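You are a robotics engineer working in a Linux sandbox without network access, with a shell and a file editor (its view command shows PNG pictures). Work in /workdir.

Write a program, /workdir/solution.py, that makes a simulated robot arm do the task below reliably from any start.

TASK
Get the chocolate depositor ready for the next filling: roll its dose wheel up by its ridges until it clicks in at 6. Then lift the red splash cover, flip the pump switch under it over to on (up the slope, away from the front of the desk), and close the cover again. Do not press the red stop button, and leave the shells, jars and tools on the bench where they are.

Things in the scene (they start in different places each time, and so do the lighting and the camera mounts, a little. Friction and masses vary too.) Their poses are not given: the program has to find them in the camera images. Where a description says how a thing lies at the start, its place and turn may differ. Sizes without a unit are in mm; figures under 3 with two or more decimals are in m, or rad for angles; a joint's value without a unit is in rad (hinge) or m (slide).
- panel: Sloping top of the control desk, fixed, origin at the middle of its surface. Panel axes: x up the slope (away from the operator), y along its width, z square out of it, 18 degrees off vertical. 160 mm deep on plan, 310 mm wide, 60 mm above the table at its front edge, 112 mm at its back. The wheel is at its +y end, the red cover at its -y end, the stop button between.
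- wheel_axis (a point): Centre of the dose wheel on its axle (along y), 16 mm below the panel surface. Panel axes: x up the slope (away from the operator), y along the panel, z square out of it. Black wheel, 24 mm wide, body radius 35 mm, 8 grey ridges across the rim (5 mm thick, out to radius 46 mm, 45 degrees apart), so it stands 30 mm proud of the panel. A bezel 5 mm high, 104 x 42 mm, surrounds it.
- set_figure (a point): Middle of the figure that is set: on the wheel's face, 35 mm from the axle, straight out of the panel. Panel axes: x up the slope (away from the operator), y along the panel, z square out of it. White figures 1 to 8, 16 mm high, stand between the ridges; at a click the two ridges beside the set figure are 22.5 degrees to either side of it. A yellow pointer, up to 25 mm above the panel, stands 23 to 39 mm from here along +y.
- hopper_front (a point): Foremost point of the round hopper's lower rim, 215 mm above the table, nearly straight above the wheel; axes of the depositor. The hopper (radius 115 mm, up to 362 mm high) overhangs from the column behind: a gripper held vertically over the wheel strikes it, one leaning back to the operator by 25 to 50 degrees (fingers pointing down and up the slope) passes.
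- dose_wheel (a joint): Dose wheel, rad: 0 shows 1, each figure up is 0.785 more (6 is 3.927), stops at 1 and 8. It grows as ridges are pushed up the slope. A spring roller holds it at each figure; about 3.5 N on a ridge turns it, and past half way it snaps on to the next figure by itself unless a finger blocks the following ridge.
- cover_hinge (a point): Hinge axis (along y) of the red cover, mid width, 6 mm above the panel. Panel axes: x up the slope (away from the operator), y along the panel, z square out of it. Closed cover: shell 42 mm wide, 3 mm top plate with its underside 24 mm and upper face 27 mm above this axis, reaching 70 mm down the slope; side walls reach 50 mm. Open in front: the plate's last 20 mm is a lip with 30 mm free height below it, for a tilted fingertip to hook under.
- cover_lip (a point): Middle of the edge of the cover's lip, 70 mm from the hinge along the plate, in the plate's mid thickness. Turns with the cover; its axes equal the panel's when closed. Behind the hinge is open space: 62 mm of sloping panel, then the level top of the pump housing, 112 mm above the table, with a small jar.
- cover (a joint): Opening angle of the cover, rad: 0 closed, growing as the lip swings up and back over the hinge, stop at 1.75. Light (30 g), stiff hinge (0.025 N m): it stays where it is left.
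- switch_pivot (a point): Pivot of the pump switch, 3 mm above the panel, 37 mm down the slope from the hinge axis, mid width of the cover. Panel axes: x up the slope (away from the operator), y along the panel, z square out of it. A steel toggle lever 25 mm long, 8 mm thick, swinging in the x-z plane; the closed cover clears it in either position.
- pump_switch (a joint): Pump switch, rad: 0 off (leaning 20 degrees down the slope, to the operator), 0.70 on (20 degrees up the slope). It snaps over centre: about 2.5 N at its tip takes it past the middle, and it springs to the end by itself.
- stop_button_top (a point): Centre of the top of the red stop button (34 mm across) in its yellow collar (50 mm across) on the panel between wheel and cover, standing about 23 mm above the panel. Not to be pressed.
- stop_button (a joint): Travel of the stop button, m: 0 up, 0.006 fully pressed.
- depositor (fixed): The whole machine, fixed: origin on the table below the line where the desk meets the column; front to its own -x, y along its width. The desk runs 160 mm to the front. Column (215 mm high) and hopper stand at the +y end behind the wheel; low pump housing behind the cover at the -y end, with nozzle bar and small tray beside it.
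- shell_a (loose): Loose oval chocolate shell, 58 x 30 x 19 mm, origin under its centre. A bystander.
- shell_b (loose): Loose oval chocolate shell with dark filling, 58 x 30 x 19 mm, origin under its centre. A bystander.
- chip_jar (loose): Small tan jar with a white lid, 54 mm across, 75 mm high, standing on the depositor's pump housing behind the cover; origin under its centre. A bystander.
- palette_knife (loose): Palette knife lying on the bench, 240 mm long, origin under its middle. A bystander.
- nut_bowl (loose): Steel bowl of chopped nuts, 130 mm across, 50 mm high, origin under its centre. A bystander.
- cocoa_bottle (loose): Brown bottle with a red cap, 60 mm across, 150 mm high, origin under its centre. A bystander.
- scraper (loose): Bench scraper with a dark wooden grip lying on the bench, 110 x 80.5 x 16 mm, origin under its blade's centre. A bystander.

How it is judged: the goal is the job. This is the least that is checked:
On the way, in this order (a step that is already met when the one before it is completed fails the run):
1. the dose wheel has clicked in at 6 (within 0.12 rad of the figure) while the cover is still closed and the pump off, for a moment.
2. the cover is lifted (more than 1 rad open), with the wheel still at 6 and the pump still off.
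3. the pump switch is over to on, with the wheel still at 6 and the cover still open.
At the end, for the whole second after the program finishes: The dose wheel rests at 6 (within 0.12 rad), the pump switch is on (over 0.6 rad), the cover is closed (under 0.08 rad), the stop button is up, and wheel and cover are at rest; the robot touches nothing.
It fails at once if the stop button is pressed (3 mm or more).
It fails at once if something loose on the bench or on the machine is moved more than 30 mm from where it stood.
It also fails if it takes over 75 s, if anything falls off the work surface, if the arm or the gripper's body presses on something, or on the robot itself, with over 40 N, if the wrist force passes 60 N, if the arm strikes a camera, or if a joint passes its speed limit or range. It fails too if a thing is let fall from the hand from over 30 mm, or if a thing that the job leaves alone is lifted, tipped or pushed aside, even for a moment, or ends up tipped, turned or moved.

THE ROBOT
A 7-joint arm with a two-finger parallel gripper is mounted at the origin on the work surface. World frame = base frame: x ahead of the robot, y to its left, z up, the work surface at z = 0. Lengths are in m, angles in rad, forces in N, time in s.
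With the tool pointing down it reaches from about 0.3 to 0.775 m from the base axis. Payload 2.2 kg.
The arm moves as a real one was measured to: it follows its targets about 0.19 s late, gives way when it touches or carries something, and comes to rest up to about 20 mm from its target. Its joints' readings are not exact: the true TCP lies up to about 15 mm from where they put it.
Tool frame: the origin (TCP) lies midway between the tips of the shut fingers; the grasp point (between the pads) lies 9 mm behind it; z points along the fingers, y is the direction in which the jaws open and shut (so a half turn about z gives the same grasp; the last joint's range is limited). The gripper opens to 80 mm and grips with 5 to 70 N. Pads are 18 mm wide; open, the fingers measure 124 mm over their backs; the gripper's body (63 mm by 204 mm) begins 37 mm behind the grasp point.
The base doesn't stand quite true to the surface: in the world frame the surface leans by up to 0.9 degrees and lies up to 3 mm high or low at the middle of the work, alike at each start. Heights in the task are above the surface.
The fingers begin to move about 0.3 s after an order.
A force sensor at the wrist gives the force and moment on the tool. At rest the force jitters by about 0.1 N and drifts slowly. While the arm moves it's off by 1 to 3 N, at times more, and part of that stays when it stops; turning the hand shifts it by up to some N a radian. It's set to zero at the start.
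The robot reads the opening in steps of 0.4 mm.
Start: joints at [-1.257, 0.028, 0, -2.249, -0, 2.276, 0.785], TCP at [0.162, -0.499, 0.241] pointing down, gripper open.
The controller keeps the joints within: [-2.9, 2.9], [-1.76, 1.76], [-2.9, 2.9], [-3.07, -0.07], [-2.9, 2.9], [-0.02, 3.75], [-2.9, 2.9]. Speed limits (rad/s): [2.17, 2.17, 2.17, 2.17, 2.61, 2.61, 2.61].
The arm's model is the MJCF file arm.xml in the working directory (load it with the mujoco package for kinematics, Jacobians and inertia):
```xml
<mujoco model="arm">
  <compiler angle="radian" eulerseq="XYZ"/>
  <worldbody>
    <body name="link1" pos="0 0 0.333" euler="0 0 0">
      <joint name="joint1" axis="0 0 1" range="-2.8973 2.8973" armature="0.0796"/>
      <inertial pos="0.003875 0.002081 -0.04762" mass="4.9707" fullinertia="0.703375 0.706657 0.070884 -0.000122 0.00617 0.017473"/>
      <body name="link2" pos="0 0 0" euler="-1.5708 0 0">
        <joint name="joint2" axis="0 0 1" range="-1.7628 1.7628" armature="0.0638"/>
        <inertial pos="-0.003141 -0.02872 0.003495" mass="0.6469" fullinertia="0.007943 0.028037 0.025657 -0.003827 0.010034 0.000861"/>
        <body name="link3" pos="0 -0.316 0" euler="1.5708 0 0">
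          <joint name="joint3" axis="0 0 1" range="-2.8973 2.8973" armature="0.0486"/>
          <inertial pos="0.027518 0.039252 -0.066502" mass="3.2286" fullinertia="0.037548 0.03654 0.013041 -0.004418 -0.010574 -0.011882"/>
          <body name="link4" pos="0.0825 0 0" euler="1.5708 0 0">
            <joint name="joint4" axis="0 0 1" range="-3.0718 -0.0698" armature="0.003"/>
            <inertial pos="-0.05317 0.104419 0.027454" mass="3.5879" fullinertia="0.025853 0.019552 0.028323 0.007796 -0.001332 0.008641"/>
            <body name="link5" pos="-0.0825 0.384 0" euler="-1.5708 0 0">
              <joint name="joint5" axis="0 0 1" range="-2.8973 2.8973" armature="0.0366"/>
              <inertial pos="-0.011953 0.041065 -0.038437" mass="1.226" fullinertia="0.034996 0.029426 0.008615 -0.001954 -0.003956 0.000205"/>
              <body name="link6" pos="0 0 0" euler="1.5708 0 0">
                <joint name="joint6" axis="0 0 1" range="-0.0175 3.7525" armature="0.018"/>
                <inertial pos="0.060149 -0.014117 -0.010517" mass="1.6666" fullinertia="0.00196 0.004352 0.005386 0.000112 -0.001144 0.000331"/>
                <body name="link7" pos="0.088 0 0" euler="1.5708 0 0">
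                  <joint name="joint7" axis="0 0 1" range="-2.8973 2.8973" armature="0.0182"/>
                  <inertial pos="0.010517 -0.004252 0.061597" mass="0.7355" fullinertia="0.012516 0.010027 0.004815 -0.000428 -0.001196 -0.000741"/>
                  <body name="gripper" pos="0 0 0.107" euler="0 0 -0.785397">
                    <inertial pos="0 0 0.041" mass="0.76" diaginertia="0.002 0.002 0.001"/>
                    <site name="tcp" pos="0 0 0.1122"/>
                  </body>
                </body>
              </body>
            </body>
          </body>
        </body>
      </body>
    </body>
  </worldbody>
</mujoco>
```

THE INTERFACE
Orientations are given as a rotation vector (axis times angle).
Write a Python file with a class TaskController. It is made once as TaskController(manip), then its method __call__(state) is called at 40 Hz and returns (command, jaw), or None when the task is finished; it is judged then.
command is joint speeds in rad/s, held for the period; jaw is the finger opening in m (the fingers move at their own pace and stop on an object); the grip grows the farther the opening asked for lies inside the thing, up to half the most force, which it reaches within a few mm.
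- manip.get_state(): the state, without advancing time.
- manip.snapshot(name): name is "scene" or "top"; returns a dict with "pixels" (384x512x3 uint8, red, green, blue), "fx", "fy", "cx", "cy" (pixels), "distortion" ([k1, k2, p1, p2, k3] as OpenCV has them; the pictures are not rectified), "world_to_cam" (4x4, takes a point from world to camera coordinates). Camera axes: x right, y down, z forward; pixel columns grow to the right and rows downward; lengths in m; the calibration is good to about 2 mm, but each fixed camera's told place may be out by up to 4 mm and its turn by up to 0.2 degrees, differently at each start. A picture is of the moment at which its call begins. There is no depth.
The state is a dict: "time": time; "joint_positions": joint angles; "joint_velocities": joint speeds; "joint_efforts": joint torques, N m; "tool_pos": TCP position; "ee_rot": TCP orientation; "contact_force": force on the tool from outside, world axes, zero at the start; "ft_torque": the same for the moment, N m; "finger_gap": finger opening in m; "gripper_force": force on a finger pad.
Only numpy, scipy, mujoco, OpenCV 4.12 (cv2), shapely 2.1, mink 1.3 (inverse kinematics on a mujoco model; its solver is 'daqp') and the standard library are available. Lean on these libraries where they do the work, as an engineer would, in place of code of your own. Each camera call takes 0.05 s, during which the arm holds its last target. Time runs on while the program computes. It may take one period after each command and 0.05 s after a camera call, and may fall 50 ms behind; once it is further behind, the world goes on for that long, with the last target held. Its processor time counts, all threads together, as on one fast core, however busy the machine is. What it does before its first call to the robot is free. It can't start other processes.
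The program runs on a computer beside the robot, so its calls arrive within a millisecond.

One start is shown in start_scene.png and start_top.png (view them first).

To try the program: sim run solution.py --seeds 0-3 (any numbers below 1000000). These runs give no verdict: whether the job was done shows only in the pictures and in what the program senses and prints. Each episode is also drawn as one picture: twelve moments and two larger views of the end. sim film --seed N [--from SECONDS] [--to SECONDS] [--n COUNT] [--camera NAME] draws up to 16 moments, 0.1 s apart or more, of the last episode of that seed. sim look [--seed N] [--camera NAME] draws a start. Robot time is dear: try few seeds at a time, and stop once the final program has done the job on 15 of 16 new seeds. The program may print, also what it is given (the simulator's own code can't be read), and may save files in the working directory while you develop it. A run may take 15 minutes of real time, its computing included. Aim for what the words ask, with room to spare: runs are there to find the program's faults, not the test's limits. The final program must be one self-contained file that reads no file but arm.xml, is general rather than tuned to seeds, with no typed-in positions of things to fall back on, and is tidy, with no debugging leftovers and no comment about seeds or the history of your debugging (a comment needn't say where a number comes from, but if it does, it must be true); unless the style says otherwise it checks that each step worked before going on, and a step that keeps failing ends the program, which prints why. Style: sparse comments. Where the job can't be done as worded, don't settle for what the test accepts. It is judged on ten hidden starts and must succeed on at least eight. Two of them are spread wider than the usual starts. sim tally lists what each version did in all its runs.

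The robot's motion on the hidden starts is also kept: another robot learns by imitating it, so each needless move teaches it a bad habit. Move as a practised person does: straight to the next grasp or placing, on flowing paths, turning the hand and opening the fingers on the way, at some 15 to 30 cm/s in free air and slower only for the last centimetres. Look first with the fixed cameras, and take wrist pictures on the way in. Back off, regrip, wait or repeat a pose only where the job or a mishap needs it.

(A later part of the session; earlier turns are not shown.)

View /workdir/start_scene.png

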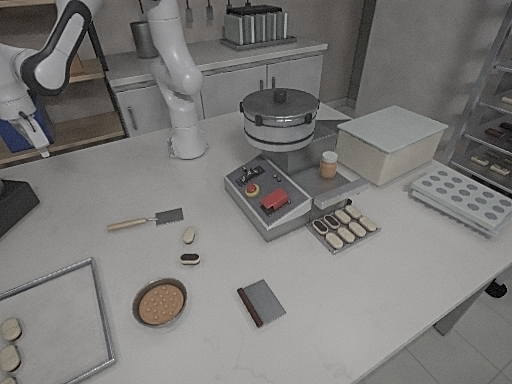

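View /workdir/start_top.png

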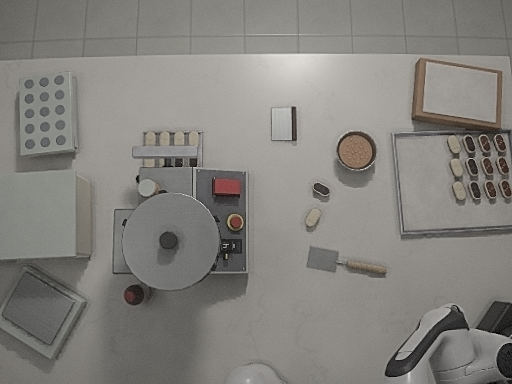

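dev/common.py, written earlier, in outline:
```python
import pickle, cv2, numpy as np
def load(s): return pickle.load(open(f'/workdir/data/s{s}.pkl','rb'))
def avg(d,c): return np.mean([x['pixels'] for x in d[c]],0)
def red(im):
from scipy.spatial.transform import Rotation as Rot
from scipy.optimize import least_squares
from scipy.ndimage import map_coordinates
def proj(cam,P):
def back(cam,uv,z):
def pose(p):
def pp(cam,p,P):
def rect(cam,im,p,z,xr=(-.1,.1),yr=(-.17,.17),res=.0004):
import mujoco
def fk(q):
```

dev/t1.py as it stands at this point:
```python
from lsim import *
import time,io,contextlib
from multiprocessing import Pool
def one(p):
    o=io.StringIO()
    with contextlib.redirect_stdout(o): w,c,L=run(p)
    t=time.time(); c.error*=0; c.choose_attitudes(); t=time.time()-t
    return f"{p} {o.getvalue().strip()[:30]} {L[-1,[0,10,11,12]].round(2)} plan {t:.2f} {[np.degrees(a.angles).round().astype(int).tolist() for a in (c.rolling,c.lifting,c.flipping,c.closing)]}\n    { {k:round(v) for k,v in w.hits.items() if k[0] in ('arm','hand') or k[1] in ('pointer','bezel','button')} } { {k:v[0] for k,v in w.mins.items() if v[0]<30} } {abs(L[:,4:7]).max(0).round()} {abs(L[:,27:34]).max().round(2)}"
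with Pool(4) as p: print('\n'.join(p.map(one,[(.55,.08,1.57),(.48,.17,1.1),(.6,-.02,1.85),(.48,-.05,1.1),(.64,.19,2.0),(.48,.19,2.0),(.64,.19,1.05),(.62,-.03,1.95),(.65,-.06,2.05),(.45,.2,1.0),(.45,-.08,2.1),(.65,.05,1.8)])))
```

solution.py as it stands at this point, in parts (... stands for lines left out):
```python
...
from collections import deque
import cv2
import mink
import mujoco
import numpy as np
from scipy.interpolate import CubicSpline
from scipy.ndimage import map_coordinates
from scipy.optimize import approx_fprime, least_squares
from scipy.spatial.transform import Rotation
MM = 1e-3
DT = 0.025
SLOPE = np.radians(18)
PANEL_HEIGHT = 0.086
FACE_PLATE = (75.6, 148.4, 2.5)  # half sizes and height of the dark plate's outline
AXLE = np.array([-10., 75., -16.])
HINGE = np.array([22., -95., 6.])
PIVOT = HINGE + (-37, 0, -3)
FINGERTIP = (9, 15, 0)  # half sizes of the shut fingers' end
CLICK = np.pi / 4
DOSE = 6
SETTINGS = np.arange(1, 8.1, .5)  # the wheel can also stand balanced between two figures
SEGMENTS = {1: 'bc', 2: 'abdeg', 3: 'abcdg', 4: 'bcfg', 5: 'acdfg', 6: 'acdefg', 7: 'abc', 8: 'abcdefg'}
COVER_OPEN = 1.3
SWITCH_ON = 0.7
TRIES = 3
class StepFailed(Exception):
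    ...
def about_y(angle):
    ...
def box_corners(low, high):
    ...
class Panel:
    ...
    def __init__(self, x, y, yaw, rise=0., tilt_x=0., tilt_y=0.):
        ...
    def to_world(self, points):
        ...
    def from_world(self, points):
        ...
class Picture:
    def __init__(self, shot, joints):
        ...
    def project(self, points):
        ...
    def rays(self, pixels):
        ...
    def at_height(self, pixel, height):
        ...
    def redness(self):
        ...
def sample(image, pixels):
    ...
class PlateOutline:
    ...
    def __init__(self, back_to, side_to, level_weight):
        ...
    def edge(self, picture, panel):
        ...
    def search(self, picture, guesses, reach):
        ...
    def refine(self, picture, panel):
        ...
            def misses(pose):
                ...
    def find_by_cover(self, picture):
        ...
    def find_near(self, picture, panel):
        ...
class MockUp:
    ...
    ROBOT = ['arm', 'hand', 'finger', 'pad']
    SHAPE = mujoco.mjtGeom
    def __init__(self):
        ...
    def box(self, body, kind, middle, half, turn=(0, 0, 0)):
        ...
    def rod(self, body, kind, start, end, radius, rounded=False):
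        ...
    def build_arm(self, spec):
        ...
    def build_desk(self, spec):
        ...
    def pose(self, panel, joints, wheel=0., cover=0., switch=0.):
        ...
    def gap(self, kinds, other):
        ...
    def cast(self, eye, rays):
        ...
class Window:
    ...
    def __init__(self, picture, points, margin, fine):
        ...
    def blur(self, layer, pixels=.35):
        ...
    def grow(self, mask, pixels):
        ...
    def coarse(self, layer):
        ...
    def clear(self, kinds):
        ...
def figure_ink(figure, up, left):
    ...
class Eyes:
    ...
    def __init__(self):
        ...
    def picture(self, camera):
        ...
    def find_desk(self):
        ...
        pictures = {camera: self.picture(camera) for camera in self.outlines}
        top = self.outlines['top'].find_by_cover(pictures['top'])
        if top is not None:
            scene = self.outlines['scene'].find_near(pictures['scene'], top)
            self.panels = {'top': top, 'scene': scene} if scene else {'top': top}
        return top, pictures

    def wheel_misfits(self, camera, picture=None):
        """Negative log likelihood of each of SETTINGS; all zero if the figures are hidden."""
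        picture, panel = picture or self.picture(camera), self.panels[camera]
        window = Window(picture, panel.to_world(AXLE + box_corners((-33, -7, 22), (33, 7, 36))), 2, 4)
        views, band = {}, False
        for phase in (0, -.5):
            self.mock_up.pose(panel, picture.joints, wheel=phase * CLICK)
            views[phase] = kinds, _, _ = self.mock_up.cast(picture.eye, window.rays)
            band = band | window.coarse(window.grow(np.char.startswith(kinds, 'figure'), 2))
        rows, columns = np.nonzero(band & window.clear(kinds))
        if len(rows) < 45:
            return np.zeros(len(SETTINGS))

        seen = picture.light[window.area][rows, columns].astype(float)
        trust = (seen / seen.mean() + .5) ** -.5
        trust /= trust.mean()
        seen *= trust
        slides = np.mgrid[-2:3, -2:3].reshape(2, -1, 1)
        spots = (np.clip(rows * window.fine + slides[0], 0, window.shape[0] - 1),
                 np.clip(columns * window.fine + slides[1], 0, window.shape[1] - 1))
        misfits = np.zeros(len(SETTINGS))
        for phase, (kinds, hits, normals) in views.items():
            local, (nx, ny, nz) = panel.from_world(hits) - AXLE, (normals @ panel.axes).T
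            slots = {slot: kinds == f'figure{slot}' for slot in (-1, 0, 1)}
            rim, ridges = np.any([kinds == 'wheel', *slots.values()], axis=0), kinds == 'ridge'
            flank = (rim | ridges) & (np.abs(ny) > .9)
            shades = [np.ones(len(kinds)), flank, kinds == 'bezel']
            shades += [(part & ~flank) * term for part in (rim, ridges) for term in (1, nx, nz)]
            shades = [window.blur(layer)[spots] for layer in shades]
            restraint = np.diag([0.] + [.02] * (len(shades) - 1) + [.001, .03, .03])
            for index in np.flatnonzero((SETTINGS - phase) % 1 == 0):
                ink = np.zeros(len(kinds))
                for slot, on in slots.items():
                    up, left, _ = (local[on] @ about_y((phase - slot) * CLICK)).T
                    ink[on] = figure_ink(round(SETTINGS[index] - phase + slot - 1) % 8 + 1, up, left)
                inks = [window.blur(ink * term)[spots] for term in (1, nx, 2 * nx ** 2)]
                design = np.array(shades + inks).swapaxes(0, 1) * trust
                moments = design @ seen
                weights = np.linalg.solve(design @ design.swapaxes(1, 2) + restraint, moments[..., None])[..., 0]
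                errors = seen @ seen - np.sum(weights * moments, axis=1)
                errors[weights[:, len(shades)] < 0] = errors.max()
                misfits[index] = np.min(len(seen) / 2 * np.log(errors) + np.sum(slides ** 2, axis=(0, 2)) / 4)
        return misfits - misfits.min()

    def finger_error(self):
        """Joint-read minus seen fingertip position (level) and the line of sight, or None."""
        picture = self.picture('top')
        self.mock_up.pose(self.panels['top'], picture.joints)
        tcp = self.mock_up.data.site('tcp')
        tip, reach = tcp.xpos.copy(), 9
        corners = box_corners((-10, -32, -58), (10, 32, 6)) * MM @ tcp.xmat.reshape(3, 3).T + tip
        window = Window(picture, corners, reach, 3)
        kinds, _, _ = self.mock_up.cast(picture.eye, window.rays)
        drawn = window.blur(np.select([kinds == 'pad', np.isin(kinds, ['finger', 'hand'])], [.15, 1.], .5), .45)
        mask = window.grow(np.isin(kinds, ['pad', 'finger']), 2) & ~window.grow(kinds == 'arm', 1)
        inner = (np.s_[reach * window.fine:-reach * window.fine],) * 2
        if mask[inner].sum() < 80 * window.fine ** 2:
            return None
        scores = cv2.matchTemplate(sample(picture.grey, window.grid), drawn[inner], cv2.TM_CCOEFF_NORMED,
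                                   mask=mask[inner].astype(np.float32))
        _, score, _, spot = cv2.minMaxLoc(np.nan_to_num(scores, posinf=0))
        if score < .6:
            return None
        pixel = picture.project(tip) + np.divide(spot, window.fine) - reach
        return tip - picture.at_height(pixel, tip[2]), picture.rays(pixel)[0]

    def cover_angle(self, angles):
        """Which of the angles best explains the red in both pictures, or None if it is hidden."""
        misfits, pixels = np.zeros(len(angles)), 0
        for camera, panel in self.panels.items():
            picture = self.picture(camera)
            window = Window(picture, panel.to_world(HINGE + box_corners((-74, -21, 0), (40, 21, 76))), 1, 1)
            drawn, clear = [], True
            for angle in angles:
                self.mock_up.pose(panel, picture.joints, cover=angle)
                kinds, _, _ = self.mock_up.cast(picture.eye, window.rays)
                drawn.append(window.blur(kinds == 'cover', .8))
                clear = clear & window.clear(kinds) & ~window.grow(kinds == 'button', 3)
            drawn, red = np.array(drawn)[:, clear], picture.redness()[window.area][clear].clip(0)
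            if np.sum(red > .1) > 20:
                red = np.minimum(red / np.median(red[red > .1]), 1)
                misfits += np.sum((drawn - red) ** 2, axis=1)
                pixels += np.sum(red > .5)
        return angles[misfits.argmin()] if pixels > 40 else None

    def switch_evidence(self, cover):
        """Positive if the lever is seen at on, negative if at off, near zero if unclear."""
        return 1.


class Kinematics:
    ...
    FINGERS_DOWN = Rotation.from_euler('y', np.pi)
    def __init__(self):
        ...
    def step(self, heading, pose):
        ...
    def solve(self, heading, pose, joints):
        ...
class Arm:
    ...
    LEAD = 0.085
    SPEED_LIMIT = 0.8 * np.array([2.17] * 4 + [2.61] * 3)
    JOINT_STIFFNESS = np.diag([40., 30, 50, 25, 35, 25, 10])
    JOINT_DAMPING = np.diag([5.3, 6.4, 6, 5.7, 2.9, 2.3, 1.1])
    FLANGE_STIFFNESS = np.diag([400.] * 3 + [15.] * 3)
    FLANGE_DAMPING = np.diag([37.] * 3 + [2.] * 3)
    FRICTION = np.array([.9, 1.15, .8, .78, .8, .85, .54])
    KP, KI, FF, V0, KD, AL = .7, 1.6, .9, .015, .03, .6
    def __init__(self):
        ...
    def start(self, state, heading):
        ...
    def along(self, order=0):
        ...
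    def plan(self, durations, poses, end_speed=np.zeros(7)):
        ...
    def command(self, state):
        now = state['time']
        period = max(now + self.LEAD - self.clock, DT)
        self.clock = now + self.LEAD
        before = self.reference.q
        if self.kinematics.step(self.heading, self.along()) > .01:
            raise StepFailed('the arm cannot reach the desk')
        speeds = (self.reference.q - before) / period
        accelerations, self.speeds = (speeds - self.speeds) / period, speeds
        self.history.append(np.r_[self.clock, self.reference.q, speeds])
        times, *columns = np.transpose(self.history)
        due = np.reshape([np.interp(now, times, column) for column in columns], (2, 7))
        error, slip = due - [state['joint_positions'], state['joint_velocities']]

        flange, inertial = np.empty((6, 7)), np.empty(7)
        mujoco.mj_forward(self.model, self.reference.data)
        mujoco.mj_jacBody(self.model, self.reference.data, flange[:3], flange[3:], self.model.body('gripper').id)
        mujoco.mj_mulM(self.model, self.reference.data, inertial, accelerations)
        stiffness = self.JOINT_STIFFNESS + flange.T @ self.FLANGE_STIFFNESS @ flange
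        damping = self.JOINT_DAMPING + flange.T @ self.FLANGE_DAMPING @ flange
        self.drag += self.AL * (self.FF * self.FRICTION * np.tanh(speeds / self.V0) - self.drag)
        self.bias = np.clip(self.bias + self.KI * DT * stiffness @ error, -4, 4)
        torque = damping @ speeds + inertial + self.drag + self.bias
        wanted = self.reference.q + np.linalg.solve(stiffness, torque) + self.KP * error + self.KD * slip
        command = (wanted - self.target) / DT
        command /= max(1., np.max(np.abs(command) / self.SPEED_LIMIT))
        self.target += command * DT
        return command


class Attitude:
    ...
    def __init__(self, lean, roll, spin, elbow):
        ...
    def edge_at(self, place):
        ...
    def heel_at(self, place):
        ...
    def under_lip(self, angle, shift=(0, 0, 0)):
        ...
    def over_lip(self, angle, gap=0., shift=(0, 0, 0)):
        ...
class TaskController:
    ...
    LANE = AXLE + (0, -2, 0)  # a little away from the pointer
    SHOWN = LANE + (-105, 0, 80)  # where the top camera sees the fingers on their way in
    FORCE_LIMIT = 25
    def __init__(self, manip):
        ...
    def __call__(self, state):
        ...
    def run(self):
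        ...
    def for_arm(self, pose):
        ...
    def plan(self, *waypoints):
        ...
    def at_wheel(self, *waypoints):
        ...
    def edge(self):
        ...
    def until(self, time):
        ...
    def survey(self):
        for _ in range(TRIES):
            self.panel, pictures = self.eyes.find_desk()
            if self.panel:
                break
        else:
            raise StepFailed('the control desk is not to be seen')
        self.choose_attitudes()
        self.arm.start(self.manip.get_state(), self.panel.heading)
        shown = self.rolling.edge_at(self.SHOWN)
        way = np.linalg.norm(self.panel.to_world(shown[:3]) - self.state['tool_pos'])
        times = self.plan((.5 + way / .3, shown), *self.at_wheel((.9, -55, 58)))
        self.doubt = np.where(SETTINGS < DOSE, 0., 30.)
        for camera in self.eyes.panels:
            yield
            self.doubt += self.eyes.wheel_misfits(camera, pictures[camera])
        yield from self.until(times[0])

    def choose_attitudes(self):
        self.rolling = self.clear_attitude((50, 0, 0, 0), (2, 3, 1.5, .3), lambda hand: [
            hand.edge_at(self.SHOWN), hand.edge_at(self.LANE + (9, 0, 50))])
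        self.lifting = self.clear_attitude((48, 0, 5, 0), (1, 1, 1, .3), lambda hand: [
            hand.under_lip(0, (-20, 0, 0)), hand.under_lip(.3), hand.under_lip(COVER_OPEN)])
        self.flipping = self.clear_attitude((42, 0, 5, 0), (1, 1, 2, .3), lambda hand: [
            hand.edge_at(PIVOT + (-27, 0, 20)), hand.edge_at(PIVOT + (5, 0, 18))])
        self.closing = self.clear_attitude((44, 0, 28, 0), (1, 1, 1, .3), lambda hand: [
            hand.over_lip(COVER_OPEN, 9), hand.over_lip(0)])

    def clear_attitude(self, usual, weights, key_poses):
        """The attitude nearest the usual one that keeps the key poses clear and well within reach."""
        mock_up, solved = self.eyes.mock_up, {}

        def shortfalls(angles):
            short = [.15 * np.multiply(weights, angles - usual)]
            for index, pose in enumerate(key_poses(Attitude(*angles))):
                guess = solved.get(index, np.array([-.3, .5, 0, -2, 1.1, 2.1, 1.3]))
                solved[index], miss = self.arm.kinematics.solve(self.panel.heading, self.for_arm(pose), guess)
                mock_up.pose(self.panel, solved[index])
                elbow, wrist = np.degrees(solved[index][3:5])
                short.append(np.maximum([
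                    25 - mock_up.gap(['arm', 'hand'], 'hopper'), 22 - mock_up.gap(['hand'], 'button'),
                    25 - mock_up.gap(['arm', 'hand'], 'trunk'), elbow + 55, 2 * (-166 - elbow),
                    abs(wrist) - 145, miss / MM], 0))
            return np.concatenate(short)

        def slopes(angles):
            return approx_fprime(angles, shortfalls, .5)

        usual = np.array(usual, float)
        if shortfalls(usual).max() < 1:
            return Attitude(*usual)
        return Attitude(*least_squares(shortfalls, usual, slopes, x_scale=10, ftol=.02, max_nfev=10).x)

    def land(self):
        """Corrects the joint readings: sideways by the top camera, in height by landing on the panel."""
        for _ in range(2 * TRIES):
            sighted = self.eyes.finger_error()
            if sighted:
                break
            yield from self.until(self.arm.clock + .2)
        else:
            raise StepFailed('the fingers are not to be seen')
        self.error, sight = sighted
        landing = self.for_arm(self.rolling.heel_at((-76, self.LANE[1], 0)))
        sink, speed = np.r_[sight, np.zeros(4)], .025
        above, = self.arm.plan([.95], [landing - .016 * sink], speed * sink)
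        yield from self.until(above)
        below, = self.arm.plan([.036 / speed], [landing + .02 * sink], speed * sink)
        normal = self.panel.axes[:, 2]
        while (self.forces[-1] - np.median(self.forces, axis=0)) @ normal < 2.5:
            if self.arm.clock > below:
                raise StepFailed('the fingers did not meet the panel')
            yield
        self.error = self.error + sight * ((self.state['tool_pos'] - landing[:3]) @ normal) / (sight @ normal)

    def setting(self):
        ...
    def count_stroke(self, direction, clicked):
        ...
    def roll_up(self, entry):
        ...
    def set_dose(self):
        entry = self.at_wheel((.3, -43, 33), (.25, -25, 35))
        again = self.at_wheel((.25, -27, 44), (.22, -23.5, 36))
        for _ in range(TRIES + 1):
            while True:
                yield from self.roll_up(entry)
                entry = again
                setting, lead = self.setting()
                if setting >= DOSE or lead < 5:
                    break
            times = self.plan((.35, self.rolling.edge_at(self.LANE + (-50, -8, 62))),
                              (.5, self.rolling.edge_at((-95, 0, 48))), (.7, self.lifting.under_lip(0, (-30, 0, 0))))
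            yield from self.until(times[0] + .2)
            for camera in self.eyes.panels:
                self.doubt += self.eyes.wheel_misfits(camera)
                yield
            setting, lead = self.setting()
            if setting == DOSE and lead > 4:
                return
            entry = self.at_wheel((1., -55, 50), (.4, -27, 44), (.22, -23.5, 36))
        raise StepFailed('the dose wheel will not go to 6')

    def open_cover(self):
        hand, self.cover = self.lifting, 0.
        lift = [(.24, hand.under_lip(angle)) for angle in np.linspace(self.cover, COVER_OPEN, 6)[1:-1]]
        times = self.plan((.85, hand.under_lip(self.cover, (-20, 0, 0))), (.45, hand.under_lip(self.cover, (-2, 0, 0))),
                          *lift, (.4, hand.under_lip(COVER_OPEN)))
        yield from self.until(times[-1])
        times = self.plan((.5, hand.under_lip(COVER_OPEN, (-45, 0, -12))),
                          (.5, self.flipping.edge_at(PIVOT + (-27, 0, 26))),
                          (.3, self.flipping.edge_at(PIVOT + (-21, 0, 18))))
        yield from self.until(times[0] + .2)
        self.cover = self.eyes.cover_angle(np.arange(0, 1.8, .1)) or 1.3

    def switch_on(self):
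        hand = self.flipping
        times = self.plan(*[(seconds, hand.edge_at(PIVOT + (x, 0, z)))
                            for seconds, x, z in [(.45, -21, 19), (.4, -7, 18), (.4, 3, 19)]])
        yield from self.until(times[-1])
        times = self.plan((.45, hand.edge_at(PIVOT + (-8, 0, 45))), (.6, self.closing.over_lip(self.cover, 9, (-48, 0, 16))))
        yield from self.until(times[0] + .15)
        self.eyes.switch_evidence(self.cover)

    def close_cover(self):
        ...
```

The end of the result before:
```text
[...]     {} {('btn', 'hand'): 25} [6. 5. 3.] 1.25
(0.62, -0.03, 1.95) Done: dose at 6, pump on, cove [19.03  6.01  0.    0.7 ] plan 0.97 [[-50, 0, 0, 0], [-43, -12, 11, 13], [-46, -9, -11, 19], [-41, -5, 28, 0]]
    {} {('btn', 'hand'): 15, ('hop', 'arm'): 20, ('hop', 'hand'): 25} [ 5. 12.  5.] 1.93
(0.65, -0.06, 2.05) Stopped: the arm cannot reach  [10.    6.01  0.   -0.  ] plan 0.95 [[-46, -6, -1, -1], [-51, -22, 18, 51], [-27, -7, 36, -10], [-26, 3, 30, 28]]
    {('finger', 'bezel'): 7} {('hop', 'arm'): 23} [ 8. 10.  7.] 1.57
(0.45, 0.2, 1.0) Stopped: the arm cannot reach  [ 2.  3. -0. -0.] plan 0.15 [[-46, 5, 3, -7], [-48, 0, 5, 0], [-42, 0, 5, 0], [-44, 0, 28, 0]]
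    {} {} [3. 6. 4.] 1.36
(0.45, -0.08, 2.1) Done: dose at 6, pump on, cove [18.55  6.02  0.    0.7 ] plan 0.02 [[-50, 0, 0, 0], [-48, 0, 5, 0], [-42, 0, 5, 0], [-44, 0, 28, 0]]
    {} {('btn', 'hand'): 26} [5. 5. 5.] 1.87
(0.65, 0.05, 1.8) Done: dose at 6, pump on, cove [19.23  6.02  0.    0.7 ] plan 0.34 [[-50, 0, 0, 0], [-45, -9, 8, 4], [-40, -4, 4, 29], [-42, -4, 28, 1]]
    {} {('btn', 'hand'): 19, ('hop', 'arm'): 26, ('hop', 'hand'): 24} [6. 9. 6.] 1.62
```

```bash
cd /workdir; python - <<'E'
s=open('solution.py').read()
a=s.index("        shown = self.rolling.edge_at"); b=s.index("        self.doubt = np.where")
s=s[:a]+'''        start, shown = self.arm.along(), self.for_arm(self.rolling.edge_at(self.SHOWN))
        middle = (start + shown) / 2
        middle[:2] *= (np.hypot(*start[:2]) + np.hypot(*shown[:2])) / 2 / np.hypot(*middle[:2])  # round the base
        seconds = np.linalg.norm(shown[:3] - start[:3]) / 2 / .28
        times = self.arm.plan([seconds + .35, seconds + .3, .9],
                              [middle, shown, self.for_arm(self.rolling.edge_at(self.LANE + (-55, 0, 58)))])
'''+s[b:]
s=s.replace("""pictures[camera])
        yield from self.until(times[0])""","""pictures[camera])
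        yield from self.until(times[1])""")
a=s.index("        self.rolling = self.clear_att"); b=s.index("    def clear_attitude")
s=s[:a]+'''        self.rolling = self.clear_attitude((50, 0, 0, 0), (2, 3, 1.5, .5), lambda hand: [
            hand.edge_at(self.SHOWN), hand.edge_at(self.LANE + (9, 0, 50))])
        self.lifting = self.clear_attitude((48, 0, 5, 0), (1, 1, 1, .6), lambda hand: [
            hand.under_lip(0, (-20, 0, 0)), hand.under_lip(.3), hand.under_lip(COVER_OPEN)])
        elbow = np.degrees(self.lifting.angles[3])
        self.flipping = self.clear_attitude((46, 0, 5, elbow), (.7, 1, 2, 1), lambda hand: [
            hand.edge_at(PIVOT + (-27, 0, 20)), hand.edge_at(PIVOT + (5, 0, 18))])
        self.closing = self.clear_attitude((46, 0, 26, elbow), (1, 1, 1, 1), lambda hand: [
            hand.over_lip(COVER_OPEN, 9), hand.over_lip(0)])

'''+s[b:]
s=s.replace("self.along()) > .01:","self.along()) > .02:")
s=s.replace('''            times = self.plan((.35, self.rolling.edge_at(self.LANE + (-50, -8, 62))),
                              (.5, self.rolling.edge_at((-95, 0, 48))), (.7, self.lifting.under_lip(0, (-30, 0, 0))))
            yield from self.until(times[0] + .2)''','''            passing = (self.rolling.edge_at((-82, -5, 48)) + self.lifting.edge_at((-82, -5, 48))) / 2
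            times = self.plan((.35, self.rolling.edge_at(self.LANE + (-45, -6, 62))), (.6, passing),
                              (.85, self.lifting.under_lip(0, (-20, 0, 0))))
            self.at_cover = times[-1]
            yield from self.until(times[0] + .15)''').replace("self.plan((.85, hand.under_lip(self.cover, (-20","self.plan((self.at_cover - self.arm.clock, hand.under_lip(self.cover, (-20")
open('solution.py','w').write(s)
E
cd dev; sed -i 's/{abs(L\[:,27:34\]).max().round(2)}/{abs(L[:,27:34]).max().round(2)} at {L[abs(L[:,27:34]).max(1).argmax(),0].round(1)} j{abs(L[:,27:34]).max(0).argmax()}/' t1.py; python t1.py
cat > wrap.py <<'E'

import pickle as _pk, os as _os, time as _time
_Base = TaskController
class _Spy:
    def __init__(s, m): s.m = m; s.shots = []
    def get_state(s): return s.m.get_state()
    def snapshot(s, c):
        st = s.m.get_state(); r = s.m.snapshot(c); s.shots.append((c, st, r)); return r
class TaskController(_Base):
    def __init__(s, manip):
        s.spy = _Spy(manip); super().__init__(s.spy); s.log = []; s.calls = []
        for name in ('wheel_misfits', 'finger_error', 'cover_angle', 'switch_evidence'):
            def f(*a, _f=getattr(s.eyes, name), _n=name):
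                t = _time.process_time(); r = _f(*a); now = s.spy.get_state()['time']
                s.calls.append((_n, now, len(s.spy.shots), r))
                with np.printoptions(precision=1, suppress=True, linewidth=200):
                    print(f'{now:.2f} {_n} {1e3*(_time.process_time()-t):.0f}ms', (r[0] * 1e3 if r else r) if _n == 'finger_error' else r.round().astype(int) if _n == 'wheel_misfits' else r)
                return r
            setattr(s.eyes, name, f)
    def __call__(s, state):
        r = super().__call__(state)
        if r is None:
            print('error', (s.error * 1e3).round(1), 'panel', s.panel.pose.round(3), 'att', [np.degrees(a.angles).round().astype(int).tolist() for a in (s.rolling, s.lifting, s.flipping, s.closing)])
            s.spy.snapshot('top'); s.spy.snapshot('scene')
            name = 'data/run_%.4f_%.4f.pkl' % tuple(s.panel.pose[:2]); print(name)
            _pk.dump(dict(log=s.log, shots=s.spy.shots, calls=s.calls, panels={k: p.pose for k, p in s.eyes.panels.items()}), open(name, 'wb'))
        else:
            h = np.array(s.arm.history)
            s.log.append(dict(state, cmd=r[0], edge=s.edge(), qd=np.array([np.interp(state['time'], h[:, 0], h[:, j + 1]) for j in range(7)])))
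        return r
E
cat > show.py <<'E'
from common import *
import sys,glob,os; sys.path.insert(0,'/workdir'); import solution as S
fn=sys.argv[1] if len(sys.argv)>1 else max(glob.glob('/workdir/data/run_*'),key=os.path.getmtime)
d=pickle.load(open(fn,'rb')); log=d['log']; g=lambda k:np.array([l[k] for l in log]); P=S.Panel(*d['panels']['top'])
err=(g('tool_pos')-[fk(q)[0] for q in g('qd')])@P.axes*1e3; F=g('contact_force')@P.axes
plot(g('time'),[('edge',g('edge').clip(-130,130)),('err',err.clip(-10,10)),('F',(F-np.median(F,0)).clip(-8,8)),('cmd',g('cmd')),('qv',g('joint_velocities'))],H=260)
T=[]
for c,st,sh in d['shots'][2:]:
    pic=S.Picture(sh,0); u=pic.project(P.to_world([-30,0,30])).astype(int)-[66,66]; im=cv2.resize(sh['pixels'][u[1]:u[1]+132,u[0]:u[0]+132,::-1],None,fx=3,fy=3,interpolation=cv2.INTER_CUBIC); cv2.putText(im,'%.2f'%st['time'],(5,20),0,.6,(0,255,255)); T.append(im)
T+=[T[0]*0]*(-len(T)%5); cv2.imwrite('/tmp/b.png',np.vstack([np.hstack(T[i:i+5]) for i in range(0,len(T),5)]))
E
```

```text
(0.55, 0.08, 1.57) Done: dose at 6, pump on, cove [19.58  6.01 -0.    0.7 ] plan 0.02 [[-50, 0, 0, 0], [-48, 0, 5, 0], [-46, 0, 5, 0], [-46, 0, 26, 0]]
    {} {('btn', 'hand'): 24, ('hop', 'hand'): 29} [6. 4. 4.] 1.32 at 9.2 j6
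(0.48, 0.17, 1.1) Done: dose at 6, pump on, cove [19.8   6.01 -0.    0.7 ] plan 0.03 [[-50, 0, 0, 0], [-48, 0, 5, 0], [-46, 0, 5, 0], [-46, 0, 26, 0]]
    {} {('btn', 'hand'): 24} [7. 4. 3.] 1.0 at 2.5 j4
(0.6, -0.02, 1.85) Done: dose at 6, pump on, cove [19.48  6.01  0.    0.7 ] plan 0.23 [[-50, 0, 0, 0], [-44, -2, 3, 2], [-46, 0, 5, 2], [-46, 0, 26, 2]]
    {} {('btn', 'hand'): 24, ('hop', 'arm'): 25, ('hop', 'hand'): 26} [5. 4. 3.] 1.58 at 9.1 j6
(0.48, -0.05, 1.1) Done: dose at 6, pump on, cove [19.13  6.01  0.    0.7 ] plan 0.02 [[-50, 0, 0, 0], [-48, 0, 5, 0], [-46, 0, 5, 0], [-46, 0, 26, 0]]
    {} {('btn', 'hand'): 25, ('hop', 'hand'): 29} [6. 4. 4.] 1.41 at 7.0 j6
(0.64, 0.19, 2.0) Done: dose at 6, pump on, cove [20.13  6.01 -0.    0.7 ] plan 0.46 [[-50, 0, 0, 0], [-45, -13, 10, 1], [-43, -8, -9, 14], [-39, -2, 26, 0]]
    {} {('btn', 'hand'): 14, ('hop', 'arm'): 25, ('hop', 'hand'): 24} [6. 5. 3.] 1.65 at 9.7 j6
(0.48, 0.19, 2.0) Done: dose at 6, pump on, cove [19.83  6.01  0.    0.7 ] plan 0.02 [[-50, 0, 0, 0], [-48, 0, 5, 0], [-46, 0, 5, 0], [-46, 0, 26, 0]]
    {} {('btn', 'hand'): 24, ('hop', 'hand'): 29} [6. 4. 4.] 1.87 at 9.4 j6
(0.64, 0.19, 1.05) Done: dose at 6, pump on, cove [20.1   6.01  0.    0.7 ] plan 0.02 [[-50, 0, 0, 0], [-48, 0, 5, 0], [-46, 0, 5, 0], [-46, 0, 26, 0]]
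    {} {('btn', 'hand'): 25} [6. 5. 3.] 1.27 at 6.3 j6
(0.62, -0.03, 1.95) Done: dose at 6, pump on, cove [19.55  6.01  0.    0.7 ] plan 0.92 [[-50, 0, 0, 0], [-45, -13, 10, 12], [-45, -9, -11, 20], [-43, -5, 26, 12]]
    {} {('btn', 'hand'): 12, ('hop', 'arm'): 21, ('hop', 'hand'): 24} [5. 5. 3.] 1.82 at 16.0 j6
(0.65, -0.06, 2.05) Done: dose at 6, pump on, cove [19.5   6.01  0.03  0.7 ] plan 1.32 [[-46, -6, -1, -1], [-51, -22, 18, 49], [-60, -31, -40, 51], [-62, -24, 51, 39]]
    {('finger', 'bezel'): 8, ('hand', 'panel'): 16} {('hop', 'arm'): 10, ('btn', 'hand'): 0, ('hop', 'hand'): 21} [27.  8. 27.] 2.09 at 16.3 j6
(0.45, 0.2, 1.0) Done: dose at 6, pump on, cove [19.85  6.01  0.    0.7 ] plan 0.13 [[-46, 3, 1, 0], [-48, 0, 5, 0], [-46, 0, 5, 0], [-46, 0, 26, 0]]
    {} {('btn', 'hand'): 24, ('hop', 'arm'): 22, ('hop', 'hand'): 29} [6. 5. 3.] 1.24 at 2.6 j4
(0.45, -0.08, 2.1) Done: dose at 6, pump on, cove [19.05  6.02  0.    0.7 ] plan 0.02 [[-50, 0, 0, 0], [-48, 0, 5, 0], [-46, 0, 5, 0], [-46, 0, 26, 0]]
    {} {('btn', 'hand'): 24, ('hop', 'hand'): 29} [5. 4. 4.] 1.82 at 8.7 j6
(0.65, 0.05, 1.8) Done: dose at 6, pump on, cove [19.78  6.01  0.    0.7 ] plan 0.34 [[-50, 0, 0, 0], [-45, -9, 8, 1], [-41, -5, 0, 8], [-46, 0, 26, 1]]
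    {} {('btn', 'hand'): 19, ('hop', 'arm'): 25, ('hop', 'hand'): 25} [5. 5. 4.] 1.5 at 9.4 j6
```

```bash
cd /workdir; cat solution.py dev/wrap.py > dev/try.py; sim run dev/try.py --seeds 0; cd dev; python show.py
```

View /tmp/a.png

View /tmp/b.png

```text
seed 0: ran (21.27 s)
  peaks (forces smoothed over 0.04 s; joint_speed as a share of its limit): {'wrist_N': 10.03, 'joint_speed': 0.26}
  printed:
    0.12 wheel_misfits 43ms [52 72 35 72  0 71 42 72 41 70 46 72 40 72 43]
    0.15 wheel_misfits 41ms [27 65 24 65  0 66 27 65 21 65 24 64 21 65 24]
    3.02 finger_error 66ms [-0.9 -2.8 -0. ]
    10.32 wheel_misfits 56ms [105 116  64 115  65 114  86 116  39 113   0 115  99 116  30]
    10.40 wheel_misfits 57ms [26 47 24 46 17 47 24 47  9 46  0 46 24 47 16]
    14.18 cover_angle 106ms 1.2000000000000002
    15.93 switch_evidence 1ms 1.0
    19.88 cover_angle 80ms 0.05
    Done: dose at 6, pump on, cover closed.
    error [-1.  -2.9  1.6] panel [ 5.280e-01  1.530e-01  1.355e+00 -1.000e-03  0.000e+00  0.000e+00] att [[-50, 0, 0, 0], [-48, 0, 5, 0], [-46, 0, 5, 0], [-46, 0, 26, 0]]
    data/run_0.5282_0.1532.pkl
seed 0 drawn, picture: /workdir/pics/film_18_0.png
1 run
```

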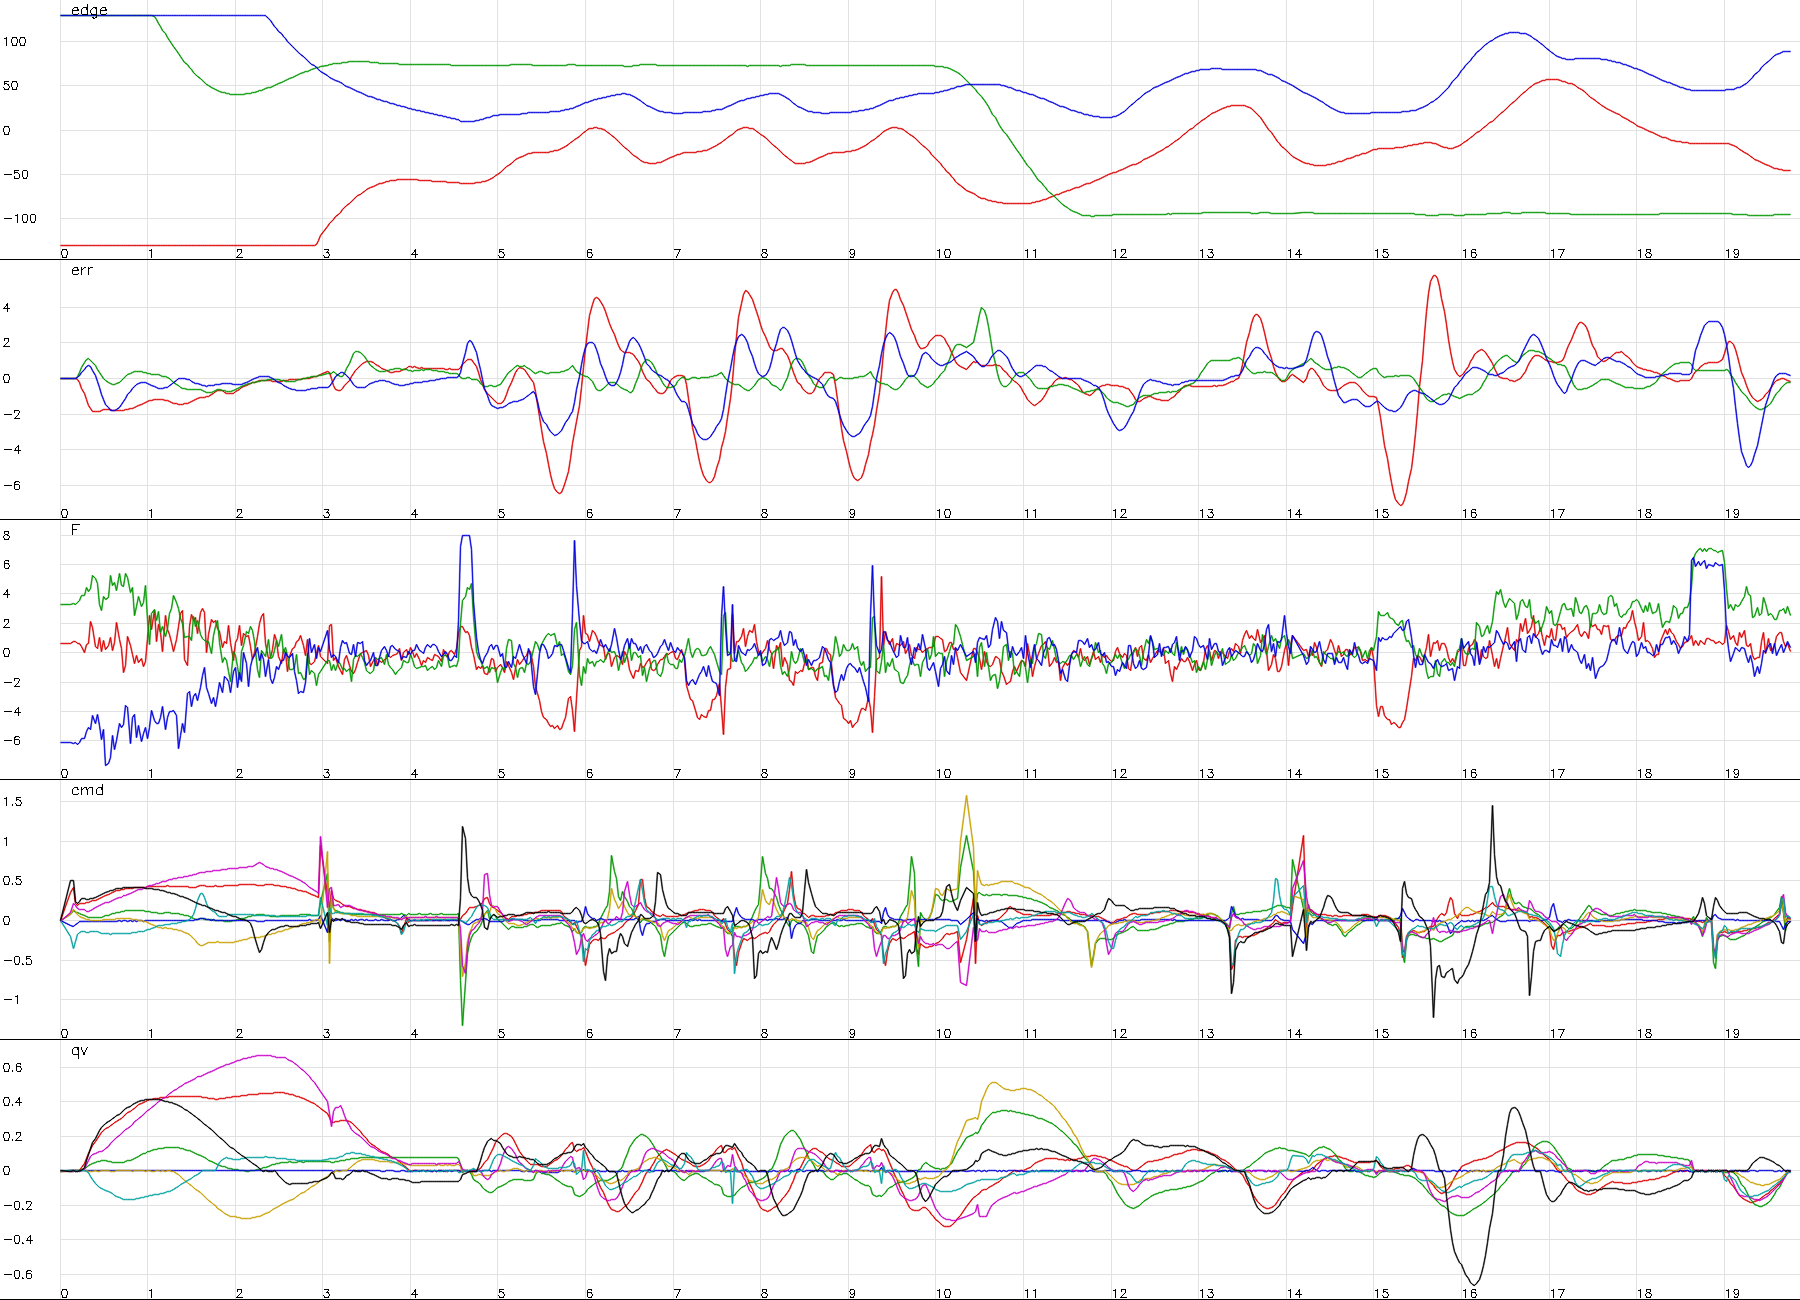

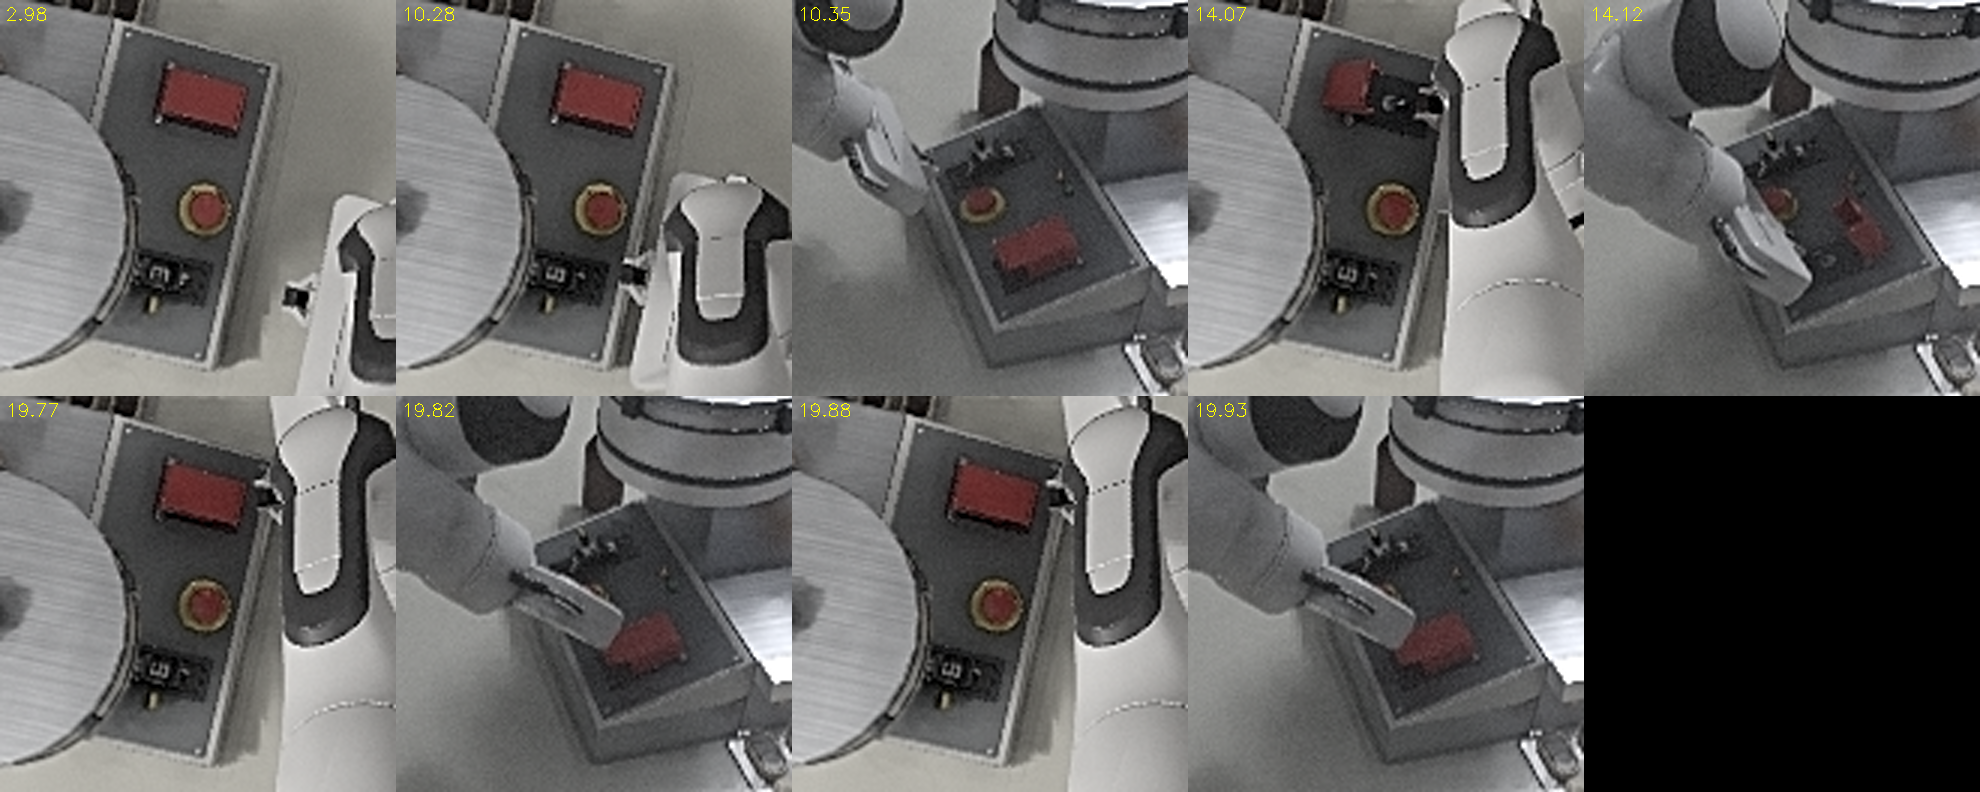

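```bash
cd /workdir; sim film --seed 0 --from 13.4 --to 17 --n 12 --camera scene; cd dev; cat > replay.py <<'E'
from common import *
import sys,os; os.chdir('/workdir'); sys.path.insert(0,'/workdir'); import solution as S
def eyes(d):
    e=S.Eyes(); e.panels={k:S.Panel(*p) for k,p in d['panels'].items()}; return e
def feed(e,*shots):
    by={c:S.Picture(sh,st['joint_positions']) for c,st,sh in shots}; e.picture=lambda c:by[c]
if __name__=='__main__':
  for fn in sys.argv[1:]:
    d=pickle.load(open(fn,'rb')); e=eyes(d); sh=d['shots']
    for i,x in enumerate(sh):
        if x[0]=='top' and i:
            feed(e,*sh[i:i+2][::-1]); r=e.finger_error(); print(round(x[1]['time'],2),r and r[0]@e.panels['top'].heading.as_matrix()*1e3,end=' ')
            if i+1<len(sh) and sh[i+1][0]=='scene': print(e.cover_angle(np.arange(-.1,1.6,.02)),end='')
            print()
E
python replay.py data/run_0.5282_0.1532.pkl; ls -t ../pics | head -1
```

```text
picture: /workdir/pics/part_0_0.png
2.98 [-2.9408  0.3258 -0.    ] 
10.28 [-0.2042  0.9119 -0.    ] 0.020000000000000018
14.07 [2.7782 0.5879 0.    ] 1.2000000000000002
19.77 [0.9029 0.1911 0.    ] -0.01999999999999999
19.88 [0.9029 0.1911 0.    ] -0.01999999999999999
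part_0_0.png
```

View /workdir/pics/part_0_0.png

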